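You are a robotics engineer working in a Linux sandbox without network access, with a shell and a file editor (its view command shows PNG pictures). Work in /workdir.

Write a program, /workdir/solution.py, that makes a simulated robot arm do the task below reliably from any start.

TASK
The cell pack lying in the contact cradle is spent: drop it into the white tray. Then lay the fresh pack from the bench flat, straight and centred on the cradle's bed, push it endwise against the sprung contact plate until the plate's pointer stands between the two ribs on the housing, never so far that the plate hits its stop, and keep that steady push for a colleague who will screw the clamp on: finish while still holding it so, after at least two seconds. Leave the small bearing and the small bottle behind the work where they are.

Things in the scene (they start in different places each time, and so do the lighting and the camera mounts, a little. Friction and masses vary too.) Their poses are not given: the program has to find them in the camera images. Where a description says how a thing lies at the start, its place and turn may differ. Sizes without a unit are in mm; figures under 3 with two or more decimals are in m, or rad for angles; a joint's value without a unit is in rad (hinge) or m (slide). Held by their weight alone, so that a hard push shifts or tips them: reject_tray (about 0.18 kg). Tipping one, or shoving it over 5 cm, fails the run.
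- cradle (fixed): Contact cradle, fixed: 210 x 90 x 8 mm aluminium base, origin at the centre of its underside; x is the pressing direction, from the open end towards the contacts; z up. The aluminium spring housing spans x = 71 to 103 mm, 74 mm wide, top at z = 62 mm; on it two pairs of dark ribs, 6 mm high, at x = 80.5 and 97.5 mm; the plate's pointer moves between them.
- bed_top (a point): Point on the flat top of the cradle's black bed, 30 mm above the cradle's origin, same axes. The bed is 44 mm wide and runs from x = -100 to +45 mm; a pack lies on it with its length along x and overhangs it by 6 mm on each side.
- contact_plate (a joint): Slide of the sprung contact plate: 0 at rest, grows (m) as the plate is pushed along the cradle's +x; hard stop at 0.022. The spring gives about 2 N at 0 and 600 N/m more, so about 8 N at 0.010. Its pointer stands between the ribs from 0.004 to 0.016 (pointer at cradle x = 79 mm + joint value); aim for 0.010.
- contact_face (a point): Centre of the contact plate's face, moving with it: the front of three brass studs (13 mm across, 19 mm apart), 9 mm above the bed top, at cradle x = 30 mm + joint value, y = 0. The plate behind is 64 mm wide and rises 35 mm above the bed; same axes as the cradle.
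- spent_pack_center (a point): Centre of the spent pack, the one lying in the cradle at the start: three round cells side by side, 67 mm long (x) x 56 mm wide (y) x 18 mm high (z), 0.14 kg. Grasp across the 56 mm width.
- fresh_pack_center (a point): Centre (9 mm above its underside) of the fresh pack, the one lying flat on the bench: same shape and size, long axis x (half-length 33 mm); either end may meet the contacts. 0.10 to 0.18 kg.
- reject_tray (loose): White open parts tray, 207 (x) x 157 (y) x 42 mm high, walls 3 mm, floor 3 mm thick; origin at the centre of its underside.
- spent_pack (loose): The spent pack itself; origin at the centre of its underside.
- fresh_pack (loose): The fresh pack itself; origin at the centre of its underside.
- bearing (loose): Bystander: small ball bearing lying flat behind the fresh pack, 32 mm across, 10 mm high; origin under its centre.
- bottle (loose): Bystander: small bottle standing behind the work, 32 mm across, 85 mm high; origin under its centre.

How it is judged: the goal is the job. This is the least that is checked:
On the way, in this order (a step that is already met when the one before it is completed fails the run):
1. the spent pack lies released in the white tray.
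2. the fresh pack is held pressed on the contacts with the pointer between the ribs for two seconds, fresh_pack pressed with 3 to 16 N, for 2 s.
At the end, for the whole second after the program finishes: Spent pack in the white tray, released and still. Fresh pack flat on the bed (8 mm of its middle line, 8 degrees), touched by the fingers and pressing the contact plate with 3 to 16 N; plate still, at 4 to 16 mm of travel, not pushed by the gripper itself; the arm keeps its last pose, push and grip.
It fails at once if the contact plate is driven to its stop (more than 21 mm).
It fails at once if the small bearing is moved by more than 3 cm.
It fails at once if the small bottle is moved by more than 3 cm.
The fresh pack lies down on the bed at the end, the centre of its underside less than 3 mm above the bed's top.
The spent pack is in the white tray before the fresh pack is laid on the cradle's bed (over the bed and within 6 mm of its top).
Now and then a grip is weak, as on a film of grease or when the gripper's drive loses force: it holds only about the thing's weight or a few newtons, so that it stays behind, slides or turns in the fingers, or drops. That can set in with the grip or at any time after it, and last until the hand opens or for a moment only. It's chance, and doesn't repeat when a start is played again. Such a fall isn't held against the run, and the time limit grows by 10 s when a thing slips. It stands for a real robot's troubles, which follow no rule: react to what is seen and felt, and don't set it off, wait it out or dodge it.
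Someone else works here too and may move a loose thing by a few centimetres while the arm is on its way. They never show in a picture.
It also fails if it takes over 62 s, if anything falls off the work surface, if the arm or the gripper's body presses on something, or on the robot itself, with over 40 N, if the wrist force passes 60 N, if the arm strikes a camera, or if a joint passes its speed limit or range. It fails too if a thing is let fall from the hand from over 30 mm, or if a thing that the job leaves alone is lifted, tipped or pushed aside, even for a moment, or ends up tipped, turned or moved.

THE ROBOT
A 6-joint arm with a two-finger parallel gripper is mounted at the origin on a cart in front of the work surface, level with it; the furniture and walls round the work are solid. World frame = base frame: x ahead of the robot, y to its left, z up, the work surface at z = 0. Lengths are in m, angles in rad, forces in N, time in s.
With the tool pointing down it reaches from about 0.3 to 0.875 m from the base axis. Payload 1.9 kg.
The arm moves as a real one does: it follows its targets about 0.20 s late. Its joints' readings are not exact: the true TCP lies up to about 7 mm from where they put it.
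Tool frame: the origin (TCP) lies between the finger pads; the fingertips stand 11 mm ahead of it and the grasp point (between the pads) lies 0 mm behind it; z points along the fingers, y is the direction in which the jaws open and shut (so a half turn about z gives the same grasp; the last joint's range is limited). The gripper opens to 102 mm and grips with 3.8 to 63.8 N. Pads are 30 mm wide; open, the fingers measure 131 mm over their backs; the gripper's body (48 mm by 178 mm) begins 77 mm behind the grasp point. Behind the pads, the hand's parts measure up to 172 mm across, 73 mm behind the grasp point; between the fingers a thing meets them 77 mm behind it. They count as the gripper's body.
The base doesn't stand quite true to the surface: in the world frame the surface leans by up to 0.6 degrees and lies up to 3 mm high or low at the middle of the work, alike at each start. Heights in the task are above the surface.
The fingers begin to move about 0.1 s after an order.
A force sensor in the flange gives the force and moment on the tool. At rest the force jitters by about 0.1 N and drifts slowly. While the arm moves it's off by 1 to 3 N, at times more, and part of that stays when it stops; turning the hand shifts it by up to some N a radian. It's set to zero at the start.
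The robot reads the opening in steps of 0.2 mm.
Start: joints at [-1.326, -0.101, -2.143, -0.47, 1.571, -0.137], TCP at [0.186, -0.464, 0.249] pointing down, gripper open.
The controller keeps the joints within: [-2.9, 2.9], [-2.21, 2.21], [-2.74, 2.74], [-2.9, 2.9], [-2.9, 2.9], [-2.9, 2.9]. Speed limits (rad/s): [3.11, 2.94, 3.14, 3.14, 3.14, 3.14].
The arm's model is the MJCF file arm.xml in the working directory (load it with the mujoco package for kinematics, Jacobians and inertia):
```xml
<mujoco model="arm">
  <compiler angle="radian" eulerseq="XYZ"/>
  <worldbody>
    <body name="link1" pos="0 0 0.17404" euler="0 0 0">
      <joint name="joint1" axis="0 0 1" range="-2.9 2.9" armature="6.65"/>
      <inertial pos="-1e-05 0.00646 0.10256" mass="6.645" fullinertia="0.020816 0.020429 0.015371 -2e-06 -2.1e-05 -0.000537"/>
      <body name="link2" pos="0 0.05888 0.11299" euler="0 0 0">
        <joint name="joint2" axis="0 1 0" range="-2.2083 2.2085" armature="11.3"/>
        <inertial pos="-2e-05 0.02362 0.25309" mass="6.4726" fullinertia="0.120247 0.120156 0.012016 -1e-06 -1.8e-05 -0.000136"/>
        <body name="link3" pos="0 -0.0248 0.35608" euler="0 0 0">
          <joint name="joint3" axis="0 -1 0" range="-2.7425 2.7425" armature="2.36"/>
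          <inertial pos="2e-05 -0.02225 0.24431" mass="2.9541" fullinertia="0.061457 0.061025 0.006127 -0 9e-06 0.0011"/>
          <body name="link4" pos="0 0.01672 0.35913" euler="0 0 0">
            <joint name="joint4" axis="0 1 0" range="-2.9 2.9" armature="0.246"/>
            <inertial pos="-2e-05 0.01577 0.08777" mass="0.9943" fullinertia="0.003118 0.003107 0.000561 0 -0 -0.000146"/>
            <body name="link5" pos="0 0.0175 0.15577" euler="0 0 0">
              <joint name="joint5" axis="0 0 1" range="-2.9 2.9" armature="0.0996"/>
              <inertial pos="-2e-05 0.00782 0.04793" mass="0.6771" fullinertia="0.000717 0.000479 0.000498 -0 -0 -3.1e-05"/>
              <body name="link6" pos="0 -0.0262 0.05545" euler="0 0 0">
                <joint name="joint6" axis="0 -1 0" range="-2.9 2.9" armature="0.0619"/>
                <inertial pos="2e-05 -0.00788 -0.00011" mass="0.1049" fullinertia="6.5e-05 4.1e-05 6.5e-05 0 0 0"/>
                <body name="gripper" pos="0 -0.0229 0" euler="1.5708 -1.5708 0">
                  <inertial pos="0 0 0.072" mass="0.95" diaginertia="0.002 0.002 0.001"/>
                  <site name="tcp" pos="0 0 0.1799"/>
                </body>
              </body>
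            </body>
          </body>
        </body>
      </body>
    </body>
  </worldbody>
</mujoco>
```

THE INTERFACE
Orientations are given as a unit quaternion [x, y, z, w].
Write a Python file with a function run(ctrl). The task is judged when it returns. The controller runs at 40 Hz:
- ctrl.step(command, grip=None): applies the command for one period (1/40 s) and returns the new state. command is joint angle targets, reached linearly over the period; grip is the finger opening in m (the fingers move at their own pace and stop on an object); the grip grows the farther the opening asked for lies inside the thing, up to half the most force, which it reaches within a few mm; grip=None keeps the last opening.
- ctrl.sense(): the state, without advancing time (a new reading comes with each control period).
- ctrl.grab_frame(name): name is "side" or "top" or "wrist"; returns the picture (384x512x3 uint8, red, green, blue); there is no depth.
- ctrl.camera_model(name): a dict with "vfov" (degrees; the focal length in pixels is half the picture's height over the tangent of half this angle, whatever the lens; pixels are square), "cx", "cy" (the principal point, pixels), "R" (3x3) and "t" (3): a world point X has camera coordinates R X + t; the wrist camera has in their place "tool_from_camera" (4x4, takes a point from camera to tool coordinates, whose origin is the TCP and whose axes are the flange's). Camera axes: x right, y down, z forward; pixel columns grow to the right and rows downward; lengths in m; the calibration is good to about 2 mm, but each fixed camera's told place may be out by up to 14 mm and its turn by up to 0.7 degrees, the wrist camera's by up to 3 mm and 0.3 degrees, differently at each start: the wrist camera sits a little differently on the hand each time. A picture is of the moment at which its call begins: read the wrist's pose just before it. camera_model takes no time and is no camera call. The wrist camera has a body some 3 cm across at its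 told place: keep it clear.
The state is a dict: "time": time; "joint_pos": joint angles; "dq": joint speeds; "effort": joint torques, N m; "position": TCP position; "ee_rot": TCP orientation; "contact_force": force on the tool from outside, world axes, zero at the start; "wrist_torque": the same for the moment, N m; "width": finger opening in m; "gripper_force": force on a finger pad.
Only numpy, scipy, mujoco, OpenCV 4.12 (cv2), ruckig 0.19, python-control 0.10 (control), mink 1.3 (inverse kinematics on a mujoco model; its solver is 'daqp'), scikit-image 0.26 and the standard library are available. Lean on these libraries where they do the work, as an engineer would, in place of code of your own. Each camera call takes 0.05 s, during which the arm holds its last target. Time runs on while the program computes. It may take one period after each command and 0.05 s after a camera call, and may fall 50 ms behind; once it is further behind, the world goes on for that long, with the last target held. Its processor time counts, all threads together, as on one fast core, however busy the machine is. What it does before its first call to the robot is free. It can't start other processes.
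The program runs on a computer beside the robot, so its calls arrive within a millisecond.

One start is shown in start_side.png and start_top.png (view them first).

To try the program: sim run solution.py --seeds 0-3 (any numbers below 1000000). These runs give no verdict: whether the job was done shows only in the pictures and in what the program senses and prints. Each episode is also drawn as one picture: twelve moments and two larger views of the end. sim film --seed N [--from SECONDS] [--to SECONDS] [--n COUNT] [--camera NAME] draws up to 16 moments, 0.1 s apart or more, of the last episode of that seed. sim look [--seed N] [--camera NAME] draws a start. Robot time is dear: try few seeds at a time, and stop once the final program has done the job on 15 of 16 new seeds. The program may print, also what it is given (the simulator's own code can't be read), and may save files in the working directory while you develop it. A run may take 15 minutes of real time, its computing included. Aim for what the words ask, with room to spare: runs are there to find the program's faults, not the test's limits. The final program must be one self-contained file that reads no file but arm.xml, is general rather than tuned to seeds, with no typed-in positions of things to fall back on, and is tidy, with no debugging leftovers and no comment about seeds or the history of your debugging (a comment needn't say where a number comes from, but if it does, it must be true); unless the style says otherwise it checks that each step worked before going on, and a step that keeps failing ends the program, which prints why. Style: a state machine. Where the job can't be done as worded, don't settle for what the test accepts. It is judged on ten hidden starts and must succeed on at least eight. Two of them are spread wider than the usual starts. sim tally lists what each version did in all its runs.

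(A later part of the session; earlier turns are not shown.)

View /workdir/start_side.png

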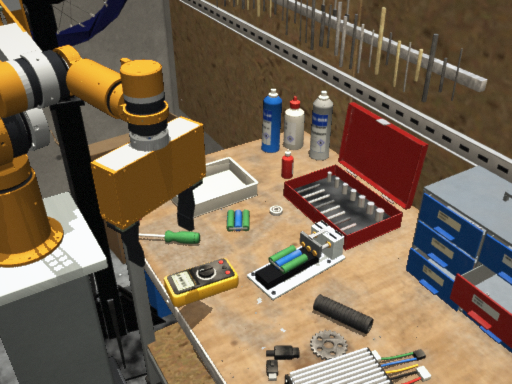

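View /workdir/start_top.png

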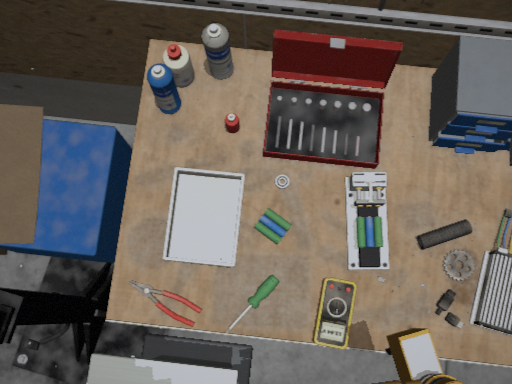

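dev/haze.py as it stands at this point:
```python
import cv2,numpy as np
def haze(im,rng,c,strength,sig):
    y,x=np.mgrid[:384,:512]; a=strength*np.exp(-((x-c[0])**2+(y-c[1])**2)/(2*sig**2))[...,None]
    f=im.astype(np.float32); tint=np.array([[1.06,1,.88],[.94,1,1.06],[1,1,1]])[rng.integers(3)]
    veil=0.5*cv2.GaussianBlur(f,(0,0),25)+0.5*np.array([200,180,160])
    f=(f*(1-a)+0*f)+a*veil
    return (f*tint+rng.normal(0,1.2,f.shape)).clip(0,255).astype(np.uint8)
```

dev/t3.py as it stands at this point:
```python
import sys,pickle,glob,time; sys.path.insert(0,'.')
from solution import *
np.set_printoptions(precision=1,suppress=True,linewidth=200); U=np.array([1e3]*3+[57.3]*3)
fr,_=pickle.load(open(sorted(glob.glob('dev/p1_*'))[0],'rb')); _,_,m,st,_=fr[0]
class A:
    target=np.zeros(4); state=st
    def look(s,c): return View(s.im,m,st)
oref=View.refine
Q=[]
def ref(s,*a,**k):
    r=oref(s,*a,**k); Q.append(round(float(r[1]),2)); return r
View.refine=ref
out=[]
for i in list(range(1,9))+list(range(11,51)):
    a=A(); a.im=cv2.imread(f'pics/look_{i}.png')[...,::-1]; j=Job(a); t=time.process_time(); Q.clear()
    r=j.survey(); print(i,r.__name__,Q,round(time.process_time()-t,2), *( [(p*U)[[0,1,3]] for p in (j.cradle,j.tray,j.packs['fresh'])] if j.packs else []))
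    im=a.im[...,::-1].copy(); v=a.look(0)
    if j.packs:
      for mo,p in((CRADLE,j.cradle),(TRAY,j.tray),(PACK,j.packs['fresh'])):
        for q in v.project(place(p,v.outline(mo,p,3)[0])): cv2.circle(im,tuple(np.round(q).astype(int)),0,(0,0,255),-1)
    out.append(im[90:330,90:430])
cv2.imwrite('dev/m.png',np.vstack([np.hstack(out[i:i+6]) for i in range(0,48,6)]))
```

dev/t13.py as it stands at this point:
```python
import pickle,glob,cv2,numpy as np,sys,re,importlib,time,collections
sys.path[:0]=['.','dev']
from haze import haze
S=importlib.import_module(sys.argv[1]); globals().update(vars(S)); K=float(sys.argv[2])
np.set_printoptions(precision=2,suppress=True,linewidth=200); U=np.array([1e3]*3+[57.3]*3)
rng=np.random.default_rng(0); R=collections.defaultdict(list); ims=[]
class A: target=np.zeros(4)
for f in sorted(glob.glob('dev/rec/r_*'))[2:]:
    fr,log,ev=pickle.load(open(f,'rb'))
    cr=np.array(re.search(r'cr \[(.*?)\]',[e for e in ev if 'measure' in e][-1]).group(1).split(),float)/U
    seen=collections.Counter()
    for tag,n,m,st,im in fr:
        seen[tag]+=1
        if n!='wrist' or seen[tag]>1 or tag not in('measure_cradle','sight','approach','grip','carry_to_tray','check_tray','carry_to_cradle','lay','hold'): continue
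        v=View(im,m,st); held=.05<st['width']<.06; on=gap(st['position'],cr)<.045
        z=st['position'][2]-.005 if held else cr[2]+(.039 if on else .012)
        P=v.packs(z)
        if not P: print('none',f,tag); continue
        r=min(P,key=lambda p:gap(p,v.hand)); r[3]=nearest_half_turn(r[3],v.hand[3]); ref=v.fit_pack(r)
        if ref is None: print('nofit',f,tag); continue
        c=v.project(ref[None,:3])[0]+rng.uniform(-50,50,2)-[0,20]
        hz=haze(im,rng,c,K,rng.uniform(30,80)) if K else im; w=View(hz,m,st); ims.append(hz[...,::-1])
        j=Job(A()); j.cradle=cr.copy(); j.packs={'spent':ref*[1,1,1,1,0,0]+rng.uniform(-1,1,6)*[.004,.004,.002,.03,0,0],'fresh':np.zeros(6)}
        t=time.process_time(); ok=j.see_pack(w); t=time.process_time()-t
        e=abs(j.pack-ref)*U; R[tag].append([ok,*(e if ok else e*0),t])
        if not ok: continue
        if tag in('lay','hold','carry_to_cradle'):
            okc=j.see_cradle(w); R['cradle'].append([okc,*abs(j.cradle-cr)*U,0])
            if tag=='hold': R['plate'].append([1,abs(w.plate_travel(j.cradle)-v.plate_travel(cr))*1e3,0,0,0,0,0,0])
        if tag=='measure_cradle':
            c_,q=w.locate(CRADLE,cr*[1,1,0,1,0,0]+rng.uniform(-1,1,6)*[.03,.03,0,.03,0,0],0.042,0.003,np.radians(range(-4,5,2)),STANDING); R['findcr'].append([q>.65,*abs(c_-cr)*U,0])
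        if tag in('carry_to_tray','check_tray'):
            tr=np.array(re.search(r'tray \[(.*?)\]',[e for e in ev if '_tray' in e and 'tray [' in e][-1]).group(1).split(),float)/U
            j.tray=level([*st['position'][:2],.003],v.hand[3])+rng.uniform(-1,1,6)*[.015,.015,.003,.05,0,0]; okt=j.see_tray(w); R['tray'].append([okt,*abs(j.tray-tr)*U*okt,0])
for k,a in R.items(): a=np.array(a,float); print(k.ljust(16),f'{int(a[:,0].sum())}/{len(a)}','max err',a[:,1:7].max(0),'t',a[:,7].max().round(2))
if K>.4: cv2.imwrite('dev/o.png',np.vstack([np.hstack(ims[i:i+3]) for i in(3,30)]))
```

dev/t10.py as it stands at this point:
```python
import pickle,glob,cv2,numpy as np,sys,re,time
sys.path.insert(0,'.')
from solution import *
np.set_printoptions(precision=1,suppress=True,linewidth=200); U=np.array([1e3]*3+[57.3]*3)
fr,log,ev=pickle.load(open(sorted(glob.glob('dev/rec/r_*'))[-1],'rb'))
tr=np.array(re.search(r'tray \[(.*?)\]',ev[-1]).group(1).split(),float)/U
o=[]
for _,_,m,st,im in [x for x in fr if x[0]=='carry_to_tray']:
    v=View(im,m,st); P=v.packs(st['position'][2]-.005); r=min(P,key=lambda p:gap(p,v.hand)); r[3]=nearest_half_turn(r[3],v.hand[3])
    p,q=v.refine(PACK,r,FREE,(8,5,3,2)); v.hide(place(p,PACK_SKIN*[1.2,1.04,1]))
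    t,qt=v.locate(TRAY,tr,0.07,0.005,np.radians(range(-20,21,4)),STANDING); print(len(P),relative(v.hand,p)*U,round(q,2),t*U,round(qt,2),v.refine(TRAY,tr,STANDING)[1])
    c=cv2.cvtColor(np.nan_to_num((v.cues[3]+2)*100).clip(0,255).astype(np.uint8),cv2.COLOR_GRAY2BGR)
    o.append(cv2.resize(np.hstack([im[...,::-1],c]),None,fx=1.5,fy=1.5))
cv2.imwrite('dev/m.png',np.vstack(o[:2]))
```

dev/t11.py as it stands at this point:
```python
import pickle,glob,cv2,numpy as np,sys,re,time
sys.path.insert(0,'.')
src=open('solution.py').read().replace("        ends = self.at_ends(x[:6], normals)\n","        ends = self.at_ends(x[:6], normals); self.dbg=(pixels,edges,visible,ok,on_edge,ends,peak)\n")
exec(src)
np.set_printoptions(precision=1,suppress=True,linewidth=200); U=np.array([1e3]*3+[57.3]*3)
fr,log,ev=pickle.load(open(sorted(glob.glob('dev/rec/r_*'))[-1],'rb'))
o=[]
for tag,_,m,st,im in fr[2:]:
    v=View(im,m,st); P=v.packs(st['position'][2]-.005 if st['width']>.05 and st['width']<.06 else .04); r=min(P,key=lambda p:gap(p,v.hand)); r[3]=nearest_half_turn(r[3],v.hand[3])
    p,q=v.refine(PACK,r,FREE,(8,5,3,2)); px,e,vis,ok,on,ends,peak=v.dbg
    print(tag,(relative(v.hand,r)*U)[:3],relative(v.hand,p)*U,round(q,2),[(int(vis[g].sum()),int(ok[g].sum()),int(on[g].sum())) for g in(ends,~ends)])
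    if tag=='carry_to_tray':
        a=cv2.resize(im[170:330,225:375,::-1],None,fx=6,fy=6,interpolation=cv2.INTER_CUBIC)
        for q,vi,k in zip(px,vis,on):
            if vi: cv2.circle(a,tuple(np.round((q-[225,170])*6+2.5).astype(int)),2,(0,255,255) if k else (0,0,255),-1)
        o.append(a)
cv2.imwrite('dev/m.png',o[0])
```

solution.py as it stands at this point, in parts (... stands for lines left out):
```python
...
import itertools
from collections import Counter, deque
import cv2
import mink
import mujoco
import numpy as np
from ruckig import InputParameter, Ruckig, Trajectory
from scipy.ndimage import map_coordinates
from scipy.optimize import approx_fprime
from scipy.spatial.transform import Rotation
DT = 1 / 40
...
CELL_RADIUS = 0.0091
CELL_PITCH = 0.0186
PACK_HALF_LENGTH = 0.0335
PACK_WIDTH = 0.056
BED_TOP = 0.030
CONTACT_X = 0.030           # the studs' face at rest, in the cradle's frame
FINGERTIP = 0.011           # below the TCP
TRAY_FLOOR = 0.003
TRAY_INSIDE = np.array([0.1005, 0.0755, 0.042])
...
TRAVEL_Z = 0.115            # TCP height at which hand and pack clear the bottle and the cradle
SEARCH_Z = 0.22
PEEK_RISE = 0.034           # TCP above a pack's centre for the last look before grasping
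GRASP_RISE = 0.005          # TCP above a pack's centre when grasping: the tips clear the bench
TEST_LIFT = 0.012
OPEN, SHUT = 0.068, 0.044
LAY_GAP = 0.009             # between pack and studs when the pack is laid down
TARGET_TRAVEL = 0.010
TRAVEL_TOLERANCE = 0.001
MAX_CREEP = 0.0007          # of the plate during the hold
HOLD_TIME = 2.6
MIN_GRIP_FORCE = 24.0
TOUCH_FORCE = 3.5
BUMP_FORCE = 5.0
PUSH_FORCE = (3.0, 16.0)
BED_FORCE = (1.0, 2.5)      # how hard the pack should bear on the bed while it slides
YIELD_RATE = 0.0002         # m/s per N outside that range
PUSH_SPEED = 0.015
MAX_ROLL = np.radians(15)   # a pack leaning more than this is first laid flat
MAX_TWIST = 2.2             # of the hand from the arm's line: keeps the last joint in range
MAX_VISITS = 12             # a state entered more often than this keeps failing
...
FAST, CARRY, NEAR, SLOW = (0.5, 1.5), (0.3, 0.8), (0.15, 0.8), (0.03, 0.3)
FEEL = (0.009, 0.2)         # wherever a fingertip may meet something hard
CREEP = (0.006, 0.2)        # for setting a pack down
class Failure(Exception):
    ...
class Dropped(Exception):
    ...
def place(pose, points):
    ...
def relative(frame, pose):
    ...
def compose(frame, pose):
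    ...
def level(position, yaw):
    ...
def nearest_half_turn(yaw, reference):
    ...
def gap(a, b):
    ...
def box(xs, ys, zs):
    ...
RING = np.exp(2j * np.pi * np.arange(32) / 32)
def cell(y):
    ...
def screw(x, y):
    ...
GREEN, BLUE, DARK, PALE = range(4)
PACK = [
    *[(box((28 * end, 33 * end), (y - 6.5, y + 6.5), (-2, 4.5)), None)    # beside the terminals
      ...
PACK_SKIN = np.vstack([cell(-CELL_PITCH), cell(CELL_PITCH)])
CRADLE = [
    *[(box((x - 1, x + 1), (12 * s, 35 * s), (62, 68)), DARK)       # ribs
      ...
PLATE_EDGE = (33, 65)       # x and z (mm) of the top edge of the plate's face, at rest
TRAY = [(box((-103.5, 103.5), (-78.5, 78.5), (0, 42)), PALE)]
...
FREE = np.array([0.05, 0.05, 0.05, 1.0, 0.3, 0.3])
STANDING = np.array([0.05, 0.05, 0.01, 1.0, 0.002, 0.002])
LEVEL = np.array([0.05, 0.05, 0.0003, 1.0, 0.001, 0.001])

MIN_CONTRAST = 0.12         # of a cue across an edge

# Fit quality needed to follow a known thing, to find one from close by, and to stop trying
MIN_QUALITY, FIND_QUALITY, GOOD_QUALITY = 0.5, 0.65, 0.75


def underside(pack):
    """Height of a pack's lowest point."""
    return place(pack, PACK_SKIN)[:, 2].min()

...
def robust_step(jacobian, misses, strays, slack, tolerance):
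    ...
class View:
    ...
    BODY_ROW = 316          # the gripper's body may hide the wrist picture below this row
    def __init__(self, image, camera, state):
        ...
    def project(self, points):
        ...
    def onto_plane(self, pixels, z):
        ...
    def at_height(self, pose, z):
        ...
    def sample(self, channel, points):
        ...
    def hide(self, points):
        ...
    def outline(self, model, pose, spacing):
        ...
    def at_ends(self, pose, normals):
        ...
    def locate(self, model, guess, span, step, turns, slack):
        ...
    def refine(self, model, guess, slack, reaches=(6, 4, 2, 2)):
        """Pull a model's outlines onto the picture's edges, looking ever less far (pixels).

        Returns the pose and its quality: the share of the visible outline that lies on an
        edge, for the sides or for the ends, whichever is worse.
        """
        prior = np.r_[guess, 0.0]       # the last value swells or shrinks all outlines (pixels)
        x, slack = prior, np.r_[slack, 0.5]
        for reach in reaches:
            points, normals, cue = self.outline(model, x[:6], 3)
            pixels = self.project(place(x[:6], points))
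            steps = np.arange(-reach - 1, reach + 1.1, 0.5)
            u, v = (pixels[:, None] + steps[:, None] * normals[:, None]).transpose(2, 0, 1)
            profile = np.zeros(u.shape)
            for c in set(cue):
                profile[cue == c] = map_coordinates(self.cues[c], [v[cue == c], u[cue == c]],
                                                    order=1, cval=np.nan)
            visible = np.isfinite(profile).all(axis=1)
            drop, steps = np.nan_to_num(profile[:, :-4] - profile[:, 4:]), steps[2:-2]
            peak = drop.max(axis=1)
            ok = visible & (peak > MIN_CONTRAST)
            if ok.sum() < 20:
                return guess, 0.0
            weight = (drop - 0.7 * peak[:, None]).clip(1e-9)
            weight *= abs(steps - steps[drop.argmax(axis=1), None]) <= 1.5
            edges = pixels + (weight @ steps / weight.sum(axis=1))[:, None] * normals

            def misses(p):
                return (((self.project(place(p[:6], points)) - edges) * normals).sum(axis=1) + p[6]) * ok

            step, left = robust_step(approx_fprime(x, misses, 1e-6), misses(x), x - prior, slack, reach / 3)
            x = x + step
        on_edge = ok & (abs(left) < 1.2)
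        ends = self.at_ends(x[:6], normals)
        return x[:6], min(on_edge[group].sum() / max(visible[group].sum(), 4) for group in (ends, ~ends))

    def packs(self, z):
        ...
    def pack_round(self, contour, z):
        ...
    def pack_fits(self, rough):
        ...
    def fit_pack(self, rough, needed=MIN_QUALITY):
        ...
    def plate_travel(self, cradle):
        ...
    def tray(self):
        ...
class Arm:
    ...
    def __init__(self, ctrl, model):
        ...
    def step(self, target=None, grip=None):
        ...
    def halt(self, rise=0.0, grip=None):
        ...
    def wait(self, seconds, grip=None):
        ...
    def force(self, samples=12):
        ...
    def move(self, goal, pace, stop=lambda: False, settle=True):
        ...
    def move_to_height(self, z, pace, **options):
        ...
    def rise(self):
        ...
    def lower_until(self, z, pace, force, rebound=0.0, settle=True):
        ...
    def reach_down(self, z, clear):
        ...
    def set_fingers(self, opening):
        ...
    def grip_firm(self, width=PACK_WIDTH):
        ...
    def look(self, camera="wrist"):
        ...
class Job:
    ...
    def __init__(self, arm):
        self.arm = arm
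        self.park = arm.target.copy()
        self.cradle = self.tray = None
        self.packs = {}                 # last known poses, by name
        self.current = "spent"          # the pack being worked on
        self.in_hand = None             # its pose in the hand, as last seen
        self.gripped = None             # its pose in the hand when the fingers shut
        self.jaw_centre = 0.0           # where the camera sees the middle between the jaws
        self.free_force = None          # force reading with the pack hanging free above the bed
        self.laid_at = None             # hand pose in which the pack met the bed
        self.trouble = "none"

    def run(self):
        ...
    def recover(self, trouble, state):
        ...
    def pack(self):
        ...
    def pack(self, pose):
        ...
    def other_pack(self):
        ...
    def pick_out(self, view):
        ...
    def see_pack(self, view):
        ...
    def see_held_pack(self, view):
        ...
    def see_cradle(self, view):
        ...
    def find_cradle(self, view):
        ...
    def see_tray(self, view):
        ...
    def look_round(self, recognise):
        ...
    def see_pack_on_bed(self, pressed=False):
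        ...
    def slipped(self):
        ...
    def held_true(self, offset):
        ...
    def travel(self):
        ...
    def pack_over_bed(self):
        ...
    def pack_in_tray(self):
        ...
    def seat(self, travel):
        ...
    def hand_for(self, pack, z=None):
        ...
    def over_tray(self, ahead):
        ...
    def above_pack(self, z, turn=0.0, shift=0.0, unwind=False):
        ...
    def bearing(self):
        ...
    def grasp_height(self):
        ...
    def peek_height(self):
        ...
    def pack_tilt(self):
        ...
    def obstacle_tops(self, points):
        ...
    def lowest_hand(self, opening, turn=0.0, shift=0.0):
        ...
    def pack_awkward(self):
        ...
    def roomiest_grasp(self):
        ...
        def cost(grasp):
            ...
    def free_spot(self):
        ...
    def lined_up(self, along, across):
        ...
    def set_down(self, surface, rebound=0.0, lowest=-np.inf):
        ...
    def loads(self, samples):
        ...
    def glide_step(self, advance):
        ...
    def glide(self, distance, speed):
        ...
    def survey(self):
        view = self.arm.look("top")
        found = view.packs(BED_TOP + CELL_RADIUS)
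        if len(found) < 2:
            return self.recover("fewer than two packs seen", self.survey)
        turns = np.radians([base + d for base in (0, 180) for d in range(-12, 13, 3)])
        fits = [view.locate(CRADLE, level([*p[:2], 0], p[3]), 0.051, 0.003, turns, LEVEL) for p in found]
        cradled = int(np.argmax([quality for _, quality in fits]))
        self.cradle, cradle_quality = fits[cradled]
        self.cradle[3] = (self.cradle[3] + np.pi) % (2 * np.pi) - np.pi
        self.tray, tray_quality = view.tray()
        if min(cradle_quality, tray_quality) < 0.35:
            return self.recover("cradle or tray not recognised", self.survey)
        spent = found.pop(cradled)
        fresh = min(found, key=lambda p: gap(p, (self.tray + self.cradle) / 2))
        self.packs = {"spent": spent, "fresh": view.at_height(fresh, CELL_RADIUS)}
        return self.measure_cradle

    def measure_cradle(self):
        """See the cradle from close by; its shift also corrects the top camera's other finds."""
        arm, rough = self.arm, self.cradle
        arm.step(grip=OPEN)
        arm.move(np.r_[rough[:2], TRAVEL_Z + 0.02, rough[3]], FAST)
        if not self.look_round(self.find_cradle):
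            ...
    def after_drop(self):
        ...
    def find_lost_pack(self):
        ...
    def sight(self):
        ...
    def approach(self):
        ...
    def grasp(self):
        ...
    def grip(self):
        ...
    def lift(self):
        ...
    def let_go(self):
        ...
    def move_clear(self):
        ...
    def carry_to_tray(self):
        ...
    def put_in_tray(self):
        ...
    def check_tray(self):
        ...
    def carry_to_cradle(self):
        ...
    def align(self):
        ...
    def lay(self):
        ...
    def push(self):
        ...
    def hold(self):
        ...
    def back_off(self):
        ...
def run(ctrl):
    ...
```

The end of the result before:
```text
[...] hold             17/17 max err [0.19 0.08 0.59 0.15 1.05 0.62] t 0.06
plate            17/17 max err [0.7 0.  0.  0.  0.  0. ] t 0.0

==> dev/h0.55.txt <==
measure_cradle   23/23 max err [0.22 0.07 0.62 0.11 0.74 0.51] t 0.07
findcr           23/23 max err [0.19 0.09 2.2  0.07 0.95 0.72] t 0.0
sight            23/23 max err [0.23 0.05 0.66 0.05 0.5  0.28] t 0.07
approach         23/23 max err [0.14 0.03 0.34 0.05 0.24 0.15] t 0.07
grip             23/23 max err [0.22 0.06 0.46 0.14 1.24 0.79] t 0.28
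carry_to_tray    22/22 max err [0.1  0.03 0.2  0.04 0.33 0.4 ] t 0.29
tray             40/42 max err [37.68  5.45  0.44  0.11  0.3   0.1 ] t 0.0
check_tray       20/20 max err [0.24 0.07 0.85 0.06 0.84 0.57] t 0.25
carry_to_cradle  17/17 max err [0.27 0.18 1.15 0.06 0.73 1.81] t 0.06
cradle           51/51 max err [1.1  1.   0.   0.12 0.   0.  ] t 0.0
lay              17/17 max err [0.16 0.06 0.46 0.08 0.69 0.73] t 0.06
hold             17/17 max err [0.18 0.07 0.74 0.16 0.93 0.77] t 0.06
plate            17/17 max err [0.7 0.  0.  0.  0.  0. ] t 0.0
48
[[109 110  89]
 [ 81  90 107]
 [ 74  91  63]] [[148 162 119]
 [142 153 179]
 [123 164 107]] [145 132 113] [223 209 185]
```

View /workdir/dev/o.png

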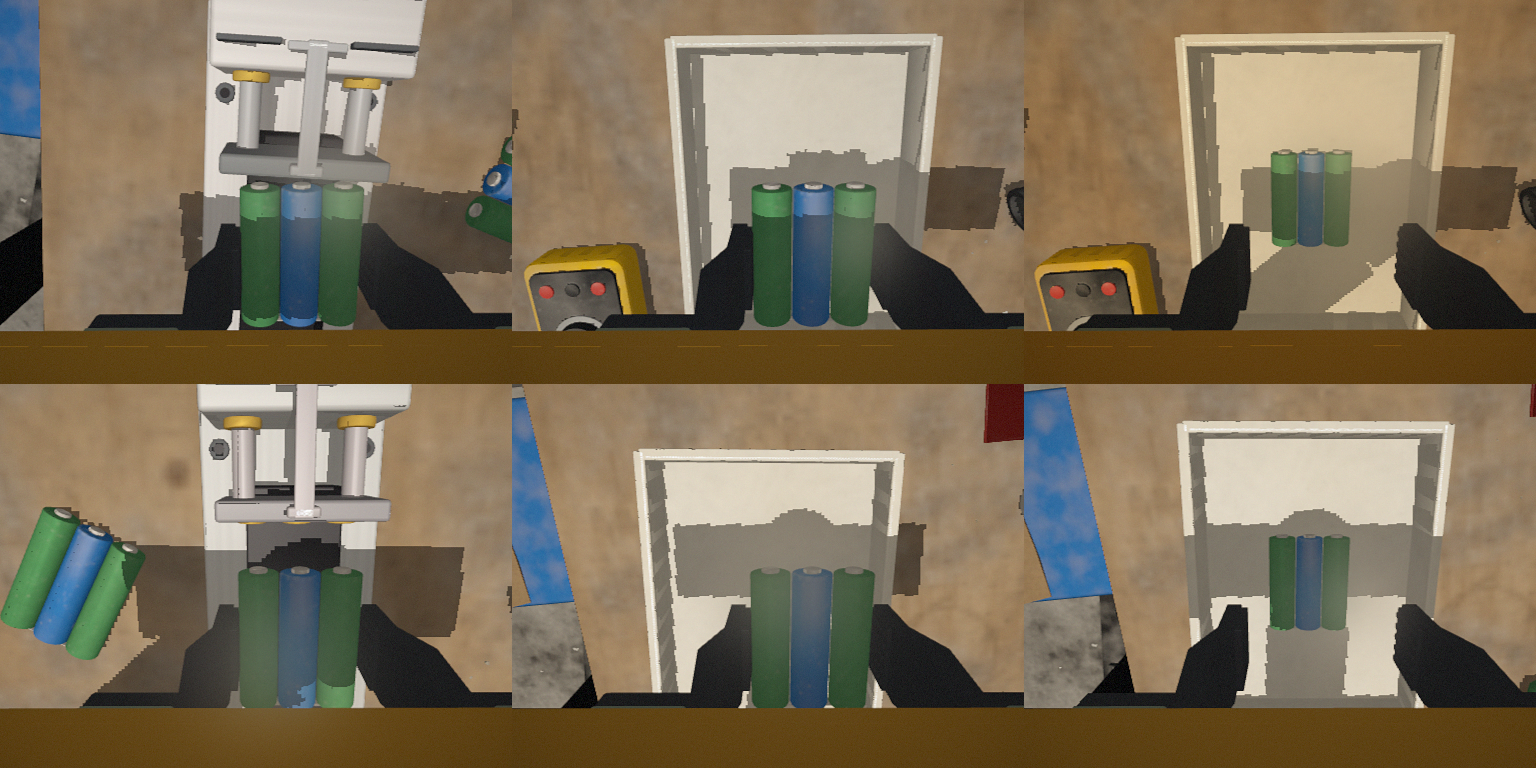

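```bash
cd /workdir; python - <<'E'
s=open('solution.py').read()
a="ok = visible & (peak > MIN_CONTRAST)"
assert a in s
s=s.replace(a,"ok = visible & (peak > MIN_CONTRAST)")
s=s.replace('''                return guess, 0.0
''','''                return guess, 0.0
            ok &= peak > np.median(peak[ok]) / 3
''')
open('solution.py','w').write(s)
E
cat > dev/t14.py <<'E'
import sys,pickle,glob,time; sys.path[:0]=['.','dev']
from solution import *
from haze import haze
U=np.array([1e3]*3+[57.3]*3); np.set_printoptions(precision=1,suppress=True,linewidth=200)
fr,_=pickle.load(open(sorted(glob.glob('dev/p1_*'))[0],'rb')); _,_,m,st,_=fr[0]
class A:
    target=np.zeros(4); state=st
    def look(s,c): return View(s.im,m,st)
rng=np.random.default_rng(0); bad=0; E=[]; N=[]
for i in list(range(1,9))+list(range(11,51)):
    a=A(); im=a.im=cv2.imread(f'pics/look_{i}.png')[...,::-1]; j=Job(a); j.survey(); v=a.look(0); N.append(len(v.packs(.039)))
    t=[j.packs['fresh'],j.cradle,j.tray,j.packs['spent']][i%4]
    a.im=haze(im,rng,v.project(t[None,:3])[0]+rng.uniform(-15,15,2),0.5,rng.uniform(30,80)); k=Job(a); r=k.survey()
    if r.__name__!='measure_cradle': bad+=1; print(i); continue
    E.append([gap(j.cradle,k.cradle),gap(j.tray,k.tray),gap(j.packs['fresh'],k.packs['fresh']),gap(j.packs['spent'],k.packs['spent'])])
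print('bad',bad,np.max(E,0)*1e3,N)
E
cat > dev/t15.py <<'E'
import sys,pickle,glob,re; sys.path.insert(0,'/workdir')
from solution import *
U=np.array([1e3]*3+[57.3]*3)
for f in sorted(glob.glob('/workdir/dev/rec/r_*'))[5:]:
    fr,log,ev=pickle.load(open(f,'rb'))
    if fr[-1][0]!='hold': continue
    cr=np.array(re.search(r'cr \[(.*?)\]',[e for e in ev if 'measure' in e][-1]).group(1).split(),float)/U
    T=[];Q=[]
    k=max(i for i,x in enumerate(fr) if x[0]=='push')
    for _,_,m,st,im in fr[k:]:
        v=View(im,m,st); r=min(v.packs(cr[2]+.039),key=lambda p:gap(p,v.hand)); p,q0=v.refine(PACK,r,FREE,(8,5,3,2)); v.hide(place(p,PACK_SKIN*[1.2,1.04,1])); c,q=v.refine(CRADLE,cr,LEVEL); cr[[0,1,3]]=c[[0,1,3]]
        T.append(v.plate_travel(cr)*1e3); Q.append((q0,q))
    print(np.round([min(T),max(T)],1),np.min(Q,0).round(2),re.search(r'off \[ *(\S+)',ev[-1]).group(1))
E
export OMP_NUM_THREADS=1; (for k in 0 0.55; do python dev/t13.py solution $k > dev/h$k.txt & done; python dev/t14.py > dev/c.txt & python dev/t15.py > dev/a.txt; wait); tail -n 20 dev/h0.txt dev/h0.55.txt dev/c.txt dev/a.txt
```

```text
==> dev/h0.txt <==
measure_cradle   23/23 max err [0.03 0.01 0.04 0.02 0.16 0.06] t 0.01
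findcr           23/23 max err [0.19 0.09 2.18 0.07 0.94 0.72] t 0.0
sight            23/23 max err [0.02 0.   0.01 0.   0.08 0.01] t 0.01
approach         23/23 max err [0.03 0.   0.01 0.01 0.09 0.02] t 0.01
grip             23/23 max err [0.1  0.01 0.12 0.04 0.57 0.27] t 0.05
carry_to_tray    22/22 max err [0.01 0.   0.04 0.01 0.05 0.1 ] t 0.24
tray             40/42 max err [10.71  0.58  0.44  0.1   0.29  0.1 ] t 0.0
check_tray       20/20 max err [0.01 0.   0.04 0.01 0.02 0.21] t 0.01
carry_to_cradle  17/17 max err [0.19 0.17 1.24 0.07 0.38 2.  ] t 0.01
cradle           51/51 max err [1.11 1.12 0.   0.12 0.   0.  ] t 0.0
lay              17/17 max err [0.04 0.   0.02 0.01 0.06 0.13] t 0.01
hold             17/17 max err [0.11 0.03 0.31 0.14 1.01 0.44] t 0.01
plate            17/17 max err [0.7 0.  0.  0.  0.  0. ] t 0.0

==> dev/h0.55.txt <==
measure_cradle   23/23 max err [0.22 0.07 0.62 0.11 0.74 0.51] t 0.06
findcr           23/23 max err [0.19 0.09 2.19 0.06 0.94 0.72] t 0.0
sight            23/23 max err [0.23 0.05 0.66 0.05 0.48 0.28] t 0.05
approach         23/23 max err [0.22 0.03 0.34 0.11 1.1  0.24] t 0.06
grip             23/23 max err [0.22 0.06 0.46 0.14 1.24 0.79] t 0.23
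carry_to_tray    22/22 max err [0.18 0.03 0.2  0.04 0.33 0.4 ] t 0.24
tray             40/42 max err [37.68  5.45  0.44  0.11  0.3   0.1 ] t 0.0
check_tray       20/20 max err [0.24 0.07 0.85 0.06 0.84 0.57] t 0.22
carry_to_cradle  17/17 max err [0.25 0.18 1.14 0.06 0.73 1.47] t 0.05
cradle           51/51 max err [1.11 1.   0.   0.12 0.   0.  ] t 0.0
lay              17/17 max err [0.16 0.06 0.46 0.08 0.69 0.73] t 0.05
hold             17/17 max err [0.18 0.06 0.62 0.11 0.79 0.56] t 0.06
plate            17/17 max err [0.7 0.  0.  0.  0.  0. ] t 0.0

==> dev/c.txt <==
0.0 s, spent pack: fewer than two packs seen -> survey
36
bad 1 [ 0.2  0.4 20.6 21.8] [2, 2, 2, 2, 2, 2, 2, 2, 2, 2, 2, 2, 2, 2, 2, 2, 2, 2, 2, 2, 2, 2, 2, 2, 2, 2, 2, 2, 2, 2, 2, 2, 2, 2, 2, 2, 2, 2, 2, 2, 2, 2, 2, 2, 2, 2, 2, 2]

==> dev/a.txt <==
[9.5 9.6] [1.   0.85] 9.7
[9.5 9.5] [1.   0.86] 9.4
[9.7 9.7] [0.94 0.88] 9.8
[9.2 9.2] [1.   0.88] 9.1
[9.1 9.2] [1.   0.89] 9.4
[9.4 9.4] [0.99 0.84] 9.6
[9.3 9.3] [1.   0.88] 9.5
[9.1 9.1] [0.99 0.82] 9.1
[9.2 9.2] [0.99 0.89] 9.2
[9.6 9.6] [1.   0.82] 9.7
[9.9 9.9] [1.   0.81] 9.8
[9.5 9.5] [1.  0.8] 9.7
[9.2 9.2] [1.   0.85] 9.4
[9.2 9.3] [1.   0.89] 9.5
```

```bash
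cd /workdir; python - <<'E'
s=open('solution.py').read()
def rep(a,b):
    global s
    assert s.count(a)==1,(s.count(a),a); s=s.replace(a,b)
rep('''        view = self.arm.look("top")
        found = view.packs(BED''','''        """Find the rough layout with the top camera or, by turns if that fails, the side camera."""
        view = self.arm.look(next(self.survey_cameras))
        found = view.packs(BED''')
rep('''        self.cradle = self.tray = None
''','''        self.survey_cameras = itertools.cycle(("top", "side"))
        self.cradle = self.tray = None
''')
open('solution.py','w').write(s)
E
for s in $(seq 100 111); do sim look --seed $s --camera side; done > dev/side.txt; cat > dev/t16.py <<'E'
import sys,pickle,glob,time,re; sys.path[:0]=['.','dev']
from solution import *
U=np.array([1e3]*3+[57.3]*3); np.set_printoptions(precision=0,suppress=True,linewidth=200)
fr,_=pickle.load(open(sorted(glob.glob('dev/p1_*'))[0],'rb')); st=fr[0][3]
class A:
    target=np.zeros(4); state=st
    def look(s,c): return View(s.im,s.m,st)
for i,l in enumerate(open('dev/side.txt')):
    for p,m in ((f'pics/look_{11+i}.png',fr[0][2]),(l.split()[1],fr[1][2])):
        a=A(); a.m=m; a.im=cv2.imread(p)[...,::-1]; j=Job(a); r=j.survey()
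        if j.packs: print(*[(p*U)[[0,1,3]] for p in (j.cradle,j.tray,j.packs['fresh'])],end=' | ')
    print()
for f in sorted(glob.glob('dev/rec/r_*'))[2:]:
    fr,log,ev=pickle.load(open(f,'rb'))
    L=[e for e in ev if '_tray' in e and 'tray [' in e]
    if not L: continue
    tr=np.array(re.search(r'tray \[(.*?)\]',L[-1]).group(1).split(),float)/U
    for tag,n,m,st,im in fr:
        if tag in('carry_to_tray','check_tray'):
            v=View(im,m,st); r=min(v.packs(st['position'][2]-.005 if tag[1]=='a' else .015),key=lambda p:gap(p,v.hand)); r[3]=nearest_half_turn(r[3],v.hand[3]); p,qp=v.refine(PACK,r,FREE,(8,5,3,2)); v.hide(place(v.fit_pack(r),PACK_SKIN*[1.2,1.04,1]))
            t,q=v.locate(TRAY,level([*st['position'][:2],.003],v.hand[3]),0.07,0.005,np.radians(range(-20,21,4)),STANDING)
            if q<.9 or gap(t,tr)>.003 or qp<.9: print(f,tag,(t-tr)*U,round(q,2),'hand-tray x',round((st['position'][0]-tr[0])*1e3),'pack',round(qp,2),(r-p)[:2]*1e3)
E
OMP_NUM_THREADS=1 python dev/t16.py
```

```text
[ 498. -325.   -1.] [456. -28.   3.] [ 458. -213.  168.] | [ 476. -360.   -3.] [ 329. -739.  -11.] [ 437. -245.  167.] | 
[ 496. -385.    0.] [533.  43.  -4.] [ 427. -227.  140.] | [ 471. -429.   -3.] [ 311. -746.  -14.] [ 412. -267.  145.] | 
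[604. -27.  -2.] [ 528. -332.    3.] [ 460. -169.   96.] | [549. -70.  -8.] [ 440. -330.   87.] [ 407. -202.   92.] | 
[ 522. -396.    6.] [538. -28.   3.] [ 431. -295.   79.] | [ 513. -417.    5.] [ 329. -732.  -11.] [ 423. -306.   78.] | 
[521. -29.  -6.] [ 525. -342.   -1.] [ 475. -149.  141.] | [484. -21.  -8.] [ 477. -339.   -3.] [ 438. -149.  144.] | 
[476.  69.   2.] [ 533. -422.    2.] [ 440. -173.  103.] | 0.0 s, spent pack: fewer than two packs seen -> survey

[ 532. -389.   -0.] [502.  21.  -5.] [ 453. -124.  112.] | [ 498. -417.   -4.] [ 303. -728.  -13.] [ 433. -142.  109.] | 
[502. -63.   5.] [ 518. -422.   10.] [ 439. -184.   42.] | [467. -77.   4.] [ 477. -435.    8.] [ 405. -202.   41.] | 
[490.  46.  -4.] [ 506. -429.    5.] [ 395. -241.   28.] | 0.0 s, spent pack: fewer than two packs seen -> survey

[ 500. -362.   -2.] [558.  23.   0.] [ 385. -224.  163.] | 0.0 s, spent pack: cradle or tray not recognised -> survey

[ 369. -322.   -1.] [572.  17.   2.] [421. -98. 110.] | [ 358. -352.   -5.] [ 374. -756.  -14.] [ 414. -143.  107.] | 
[459. -12.   4.] [ 530. -433.    9.] [ 472. -199.  157.] | 0.0 s, spent pack: fewer than two packs seen -> survey

dev/rec/r_1799224158752.pkl check_tray [28. -3.  0.  0. -0.  0.] 0.87 hand-tray x -2 pack 1.0 [-1.  0.]
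dev/rec/r_1799224567719.pkl carry_to_tray [-17.  -2.  -0.   0.   0.  -0.] 0.53 hand-tray x -18 pack 1.0 [-0.  0.]
dev/rec/r_1799224567719.pkl carry_to_tray [-17.  -2.  -0.   0.  -0.  -0.] 0.54 hand-tray x -18 pack 1.0 [0. 0.]
dev/rec/r_1799224567719.pkl carry_to_tray [-17.  -2.  -0.   0.  -0.  -0.] 0.55 hand-tray x -18 pack 1.0 [0. 0.]
dev/rec/r_1799224567719.pkl carry_to_tray [-3.  1. -6.  0. -0.  0.] 0.75 hand-tray x -18 pack 1.0 [0. 0.]
dev/rec/r_1799224896865.pkl carry_to_tray [-17.  -2.  -0.   0.  -0.  -0.] 0.57 hand-tray x -18 pack 1.0 [-0.  0.]
dev/rec/r_1799225373135.pkl carry_to_tray [ 0. -0.  0. -0.  0.  0.] 0.96 hand-tray x -17 pack 0.58 [0. 0.]
dev/rec/r_1799225373135.pkl carry_to_tray [-0.  0.  0.  0.  0. -0.] 0.96 hand-tray x -1 pack 0.58 [0. 0.]
dev/rec/r_1799225389266.pkl carry_to_tray [11. -1. -0. -0.  0. -0.] 0.96 hand-tray x -3 pack 1.0 [1. 0.]
dev/rec/r_1799225389266.pkl carry_to_tray [11. -1. -0. -0. -0. -0.] 0.96 hand-tray x 10 pack 1.0 [1. 0.]
dev/rec/r_1799225389266.pkl carry_to_tray [11. -1. -0. -0. -0.  0.] 0.96 hand-tray x -2 pack 1.0 [1. 0.]
dev/rec/r_1799225389266.pkl carry_to_tray [11. -0. -0. -0. -0.  0.] 0.95 hand-tray x 26 pack 1.0 [1. 0.]
```

```bash
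cd /workdir; python - <<'E'
s=open('solution.py').read()
def rep(a,b):
    global s
    assert s.count(a)==1,(s.count(a),a); s=s.replace(a,b)
rep('''        """Find the rough layout with the top camera or, by turns if that fails, the side camera."""
        view = self.arm.look(next(self.survey_cameras))
''','''        """Find the rough layout with the top camera."""
        view = self.arm.look("top")
''')
rep('''        self.survey_cameras = itertools.cycle(("top", "side"))
''','')
rep("0.5, 0.65, 0.75","0.5, 0.65, 0.88")
open('solution.py','w').write(s)
E
cat > dev/t11.py <<'E'
import pickle,glob,cv2,numpy as np,sys,re,time
src=open('solution.py').read().replace("        ends = self.at_ends(x[:6], normals)\n","        ends = self.at_ends(x[:6], normals); self.dbg=(pixels,edges,visible,ok,on_edge,ends,peak)\n")
exec(src)
np.set_printoptions(precision=1,suppress=True,linewidth=200); U=np.array([1e3]*3+[57.3]*3)
fr,log,ev=pickle.load(open('dev/rec/r_1799225373135.pkl','rb'))
print('\n'.join(e[:125] for e in ev if 'lift' in e or 'grip' in e))
o=[]
for tag,_,m,st,im in fr[1:]:
    v=View(im,m,st); P=v.packs(st['position'][2]-.005 if st['width']>.05 and st['width']<.06 else (.04 if tag!='check_tray' else .015)); r=min(P,key=lambda p:gap(p,v.hand)); r[3]=nearest_half_turn(r[3],v.hand[3])
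    p,q=v.refine(PACK,r,FREE,(8,5,3,2)); px,e,vis,ok,on,ends,peak=v.dbg
    print(tag,relative(v.hand,p)*U,round(q,2),[(int(vis[g].sum()),int(ok[g].sum()),int(on[g].sum())) for g in(ends,~ends)],np.round(peak[ends&vis],2).tolist() if q<.9 else '',np.median(peak[vis]).round(2))
    if tag=='carry_to_tray':
        a=cv2.resize(im[170:330,225:375,::-1],None,fx=6,fy=6,interpolation=cv2.INTER_CUBIC)
        for q,vi,k in zip(px,vis,on):
            if vi: cv2.circle(a,tuple(np.round((q-[225,170])*6+2.5).astype(int)),2,(0,255,255) if k else (0,0,255),-1)
        o.append(a)
fr,_,_=pickle.load(open('dev/rec/r_1799224158752.pkl','rb'))
b=[f for f in fr if f[0]=='check_tray'][0][4][...,::-1]
cv2.imwrite('dev/m.png',np.hstack([o[0],cv2.resize(b,(1280,960))[:,200:1100]]))
E
python dev/t11.py;  OMP_NUM_THREADS=1 python dev/t16.py | grep rec/
```

View /workdir/dev/m.png

```text
6.8 grip pack [ 477.8 -327.4   46.3   -2.    -0.9    5.4] hand [ 0.2 -0.5 -1.7 -0.  -0.9  5.4] w 54.8 gf 32
9.8 lift pack [ 477.9 -327.9   44.1   -2.2    1.3   -0.8] hand [-0.1 -0.7 -3.5 -0.3  1.3 -0.8] w 54.8 gf 32
11.2 grip pack [ 477.3 -328.    44.4   -2.2    1.8   -1.4] hand [-0.3 -0.7 -3.8 -0.3  1.8 -1.4] w 54.8 gf 32
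13.9 lift pack [ 478.1 -327.9   43.    -2.    -0.8    6.1] hand [ 0.2 -0.4 -1.4 -0.1 -0.8  6.1] w 54.8 gf 32
15.4 grip pack [ 477.  -328.1   44.4   -2.3    1.9   -1.3] hand [-0.5 -0.7 -3.8 -0.3  1.9 -1.3] w 54.8 gf 32
17.9 lift pack [ 477.1 -327.7   43.    -2.1   -0.5    5.4] hand [-0.1 -0.5 -2.  -0.1 -0.5  5.4] w 54.8 gf 32
19.4 grip pack [ 477.1 -327.7   46.4   -2.    -0.8    5.7] hand [-0.  -0.5 -1.9 -0.1 -0.8  5.7] w 54.8 gf 32
20.8 lift pack [ 477.2 -328.    58.6   -2.1   -0.6    5.8] hand [-0.1 -0.4 -1.7 -0.1 -0.6  5.8] w 54.8 gf 32
measure_cradle [-27.9 -12.  -92.6  -1.8  -0.5  -0.2] 1.0 [(29, 29, 29), (142, 142, 142)]  0.44
sight [ -1.   -0.2 -72.7   0.   -1.6   0.1] 0.99 [(29, 29, 29), (159, 158, 158)]  0.39
approach [ -0.5   0.3 -35.5   0.   -1.   -0.2] 0.89 [(37, 37, 33), (185, 184, 184)] [0.62, 0.57, 0.57, 0.57, 0.48, 0.56, 0.54, 0.64, 0.6, 0.64, 0.69, 0.74, 0.42, 0.38, 0.39, 0.37, 0.36, 0.4, 0.39, 0.37, 0.4, 0.26, 0.33, 0.32, 0.43, 0.42, 0.45, 0.53, 0.47, 0.49, 0.49, 0.51, 0.54, 0.2, 0.23, 0.24, 0.18] 0.42
grasp [-0.  -0.  -5.1  0.  -0.9 -0. ] 0.58 [(12, 12, 7), (209, 209, 209)] [0.68, 0.74, 0.78, 0.69, 0.31, 0.32, 0.41, 0.18, 0.18, 0.17, 0.18, 0.19] 0.44
grip [-0.2 -0.7 -3.6 -0.3  1.5 -1. ] 0.83 [(12, 10, 10), (158, 158, 158)] [0.83, 0.75, 0.77, 0.85, 0.35, 0.35, 0.33, 0.14, 0.14, 0.15, 0.18, 0.16] 0.44
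lift [-0.1 -0.7 -3.5 -0.3  1.2 -0.7] 0.73 [(11, 8, 8), (158, 158, 158)] [0.82, 0.8, 0.78, 0.75, 0.31, 0.29, 0.31, 0.12, 0.15, 0.15, 0.16] 0.47
let_go [-0.1 -0.7 -4.9 -0.  -0.8 -0.9] 0.75 [(12, 10, 9), (208, 208, 208)] [0.73, 0.72, 0.75, 0.75, 0.35, 0.34, 0.37, 0.18, 0.14, 0.14, 0.17, 0.18] 0.44
grasp [-0.1 -0.7 -4.6 -0.  -0.8 -0.9] 0.91 [(11, 10, 10), (209, 209, 209)]  0.45
grip [-0.3 -0.7 -3.6 -0.3  1.4 -0.8] 0.91 [(11, 10, 10), (155, 155, 155)]  0.44
lift [-0.3 -0.7 -3.6 -0.3  1.6 -0.7] 0.82 [(11, 9, 9), (158, 158, 158)] [0.81, 0.77, 0.74, 0.79, 0.31, 0.35, 0.34, 0.14, 0.14, 0.17, 0.19] 0.45
let_go [-0.2 -0.7 -4.8 -0.  -0.7 -0.9] 0.82 [(11, 11, 9), (209, 209, 209)] [0.71, 0.71, 0.76, 0.7, 0.36, 0.37, 0.4, 0.17, 0.15, 0.16, 0.19] 0.45
grasp [-0.1 -0.5 -4.6 -0.  -0.8 -0.6] 0.75 [(12, 11, 9), (209, 209, 209)] [0.72, 0.72, 0.74, 0.69, 0.33, 0.38, 0.42, 0.13, 0.17, 0.16, 0.17, 0.21] 0.44
grip [-0.4 -0.7 -3.8 -0.3  1.5 -1.1] 0.91 [(11, 10, 10), (157, 157, 157)]  0.46
lift [-0.5 -0.7 -3.6 -0.3  1.3 -0.5] 0.64 [(11, 11, 7), (158, 158, 158)] [0.78, 0.84, 0.88, 0.81, 0.35, 0.37, 0.39, 0.18, 0.19, 0.21, 0.2] 0.44
let_go [-0.5 -0.6 -4.8  0.  -0.9 -0.2] 0.58 [(12, 12, 7), (209, 209, 209)] [0.83, 0.83, 0.78, 0.87, 0.37, 0.35, 0.36, 0.22, 0.21, 0.2, 0.19, 0.2] 0.45
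grasp [-0.4 -0.7 -4.5  0.1 -1.   0. ] 0.58 [(12, 12, 7), (208, 208, 208)] [0.86, 0.85, 0.76, 0.86, 0.35, 0.35, 0.35, 0.23, 0.2, 0.2, 0.23, 0.21] 0.45
grip [-0.5 -0.7 -3.7 -0.3  1.2 -0.6] 0.64 [(11, 11, 7), (155, 155, 155)] [0.74, 0.87, 0.86, 0.79, 0.35, 0.38, 0.36, 0.22, 0.23, 0.21, 0.24] 0.45
lift [-0.5 -0.7 -3.6 -0.3  1.4 -0.6] 0.64 [(11, 11, 7), (155, 155, 155)] [0.74, 0.86, 0.85, 0.77, 0.36, 0.42, 0.33, 0.22, 0.22, 0.22, 0.24] 0.46
carry_to_tray [-0.2 -0.8 -4.8 -0.1 -0.7  0.1] 0.58 [(12, 12, 7), (118, 118, 118)] [0.61, 0.54, 0.58, 0.61, 0.32, 0.37, 0.42, 0.22, 0.25, 0.22, 0.27, 0.26] 0.57
carry_to_tray [-0.2 -0.8 -4.9 -0.1 -1.   0.2] 0.58 [(12, 11, 7), (118, 118, 118)] [0.63, 0.64, 0.66, 0.64, 0.27, 0.29, 0.3, 0.16, 0.21, 0.24, 0.21, 0.2] 0.58
put_in_tray [-8.2 -0.7 -4.3 -0.1  0.  -1.1] 0.0 [(13, 0, 0), (135, 135, 135)] [0.02, 0.01, 0.02, 0.03, 0.03, 0.02, 0.04, 0.02, 0.04, 0.04, 0.03, 0.03, 0.06] 0.41
check_tray [   0.3   -1.  -100.6   -0.    -1.4   -0.1] 0.9 [(27, 27, 27), (145, 131, 131)]  0.28
dev/rec/r_1799224567719.pkl carry_to_tray [-17.  -2.  -0.   0.   0.  -0.] 0.53 hand-tray x -18 pack 1.0 [-0.  0.]
dev/rec/r_1799224567719.pkl carry_to_tray [-17.  -2.  -0.   0.  -0.  -0.] 0.54 hand-tray x -18 pack 1.0 [0. 0.]
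dev/rec/r_1799224567719.pkl carry_to_tray [-17.  -2.  -0.   0.  -0.  -0.] 0.55 hand-tray x -18 pack 1.0 [0. 0.]
dev/rec/r_1799224567719.pkl carry_to_tray [-3.  1. -6.  0. -0.  0.] 0.75 hand-tray x -18 pack 1.0 [0. 0.]
dev/rec/r_1799224896865.pkl carry_to_tray [-17.  -2.  -0.   0.  -0.  -0.] 0.57 hand-tray x -18 pack 1.0 [-0.  0.]
dev/rec/r_1799225373135.pkl carry_to_tray [ 0. -0.  0. -0.  0.  0.] 0.96 hand-tray x -17 pack 0.58 [0. 0.]
dev/rec/r_1799225373135.pkl carry_to_tray [-0.  0.  0.  0.  0. -0.] 0.96 hand-tray x -1 pack 0.58 [0. 0.]
dev/rec/r_1799225389266.pkl carry_to_tray [11. -1. -0. -0.  0. -0.] 0.96 hand-tray x -3 pack 1.0 [1. 0.]
dev/rec/r_1799225389266.pkl carry_to_tray [11. -1. -0. -0. -0. -0.] 0.96 hand-tray x 10 pack 1.0 [1. 0.]
dev/rec/r_1799225389266.pkl carry_to_tray [11. -1. -0. -0. -0.  0.] 0.96 hand-tray x -2 pack 1.0 [1. 0.]
dev/rec/r_1799225389266.pkl carry_to_tray [11. -0. -0. -0. -0.  0.] 0.95 hand-tray x 26 pack 1.0 [1. 0.]
```

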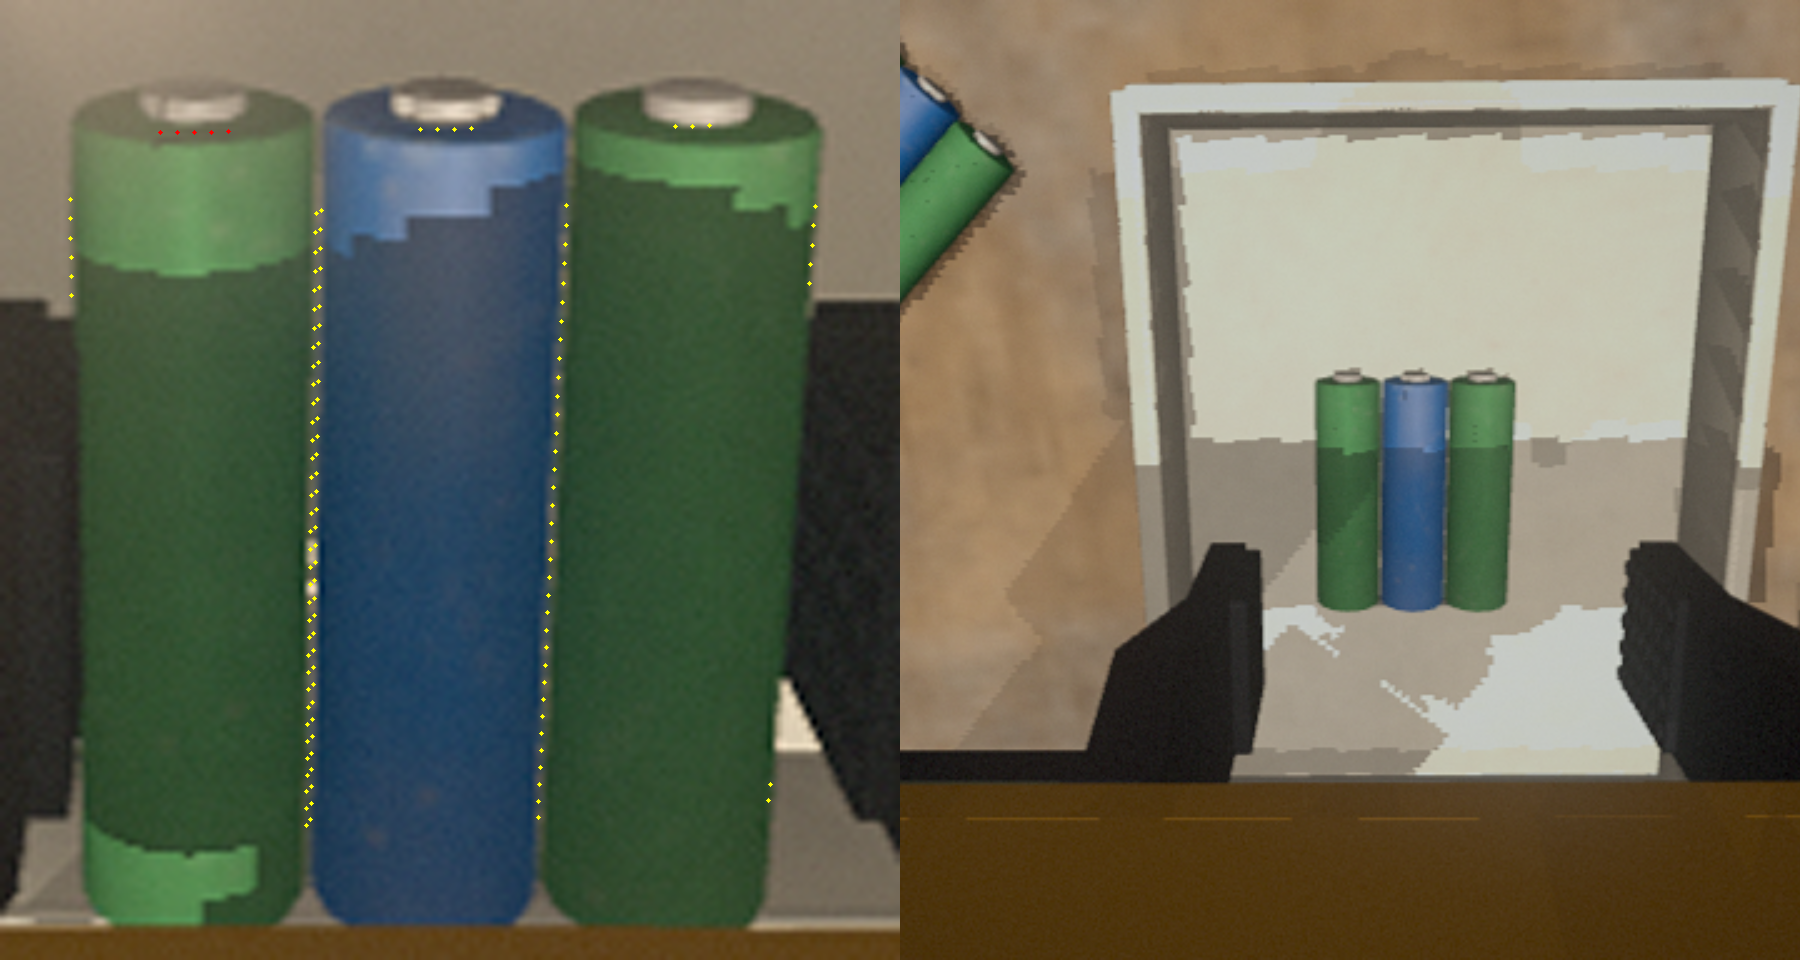

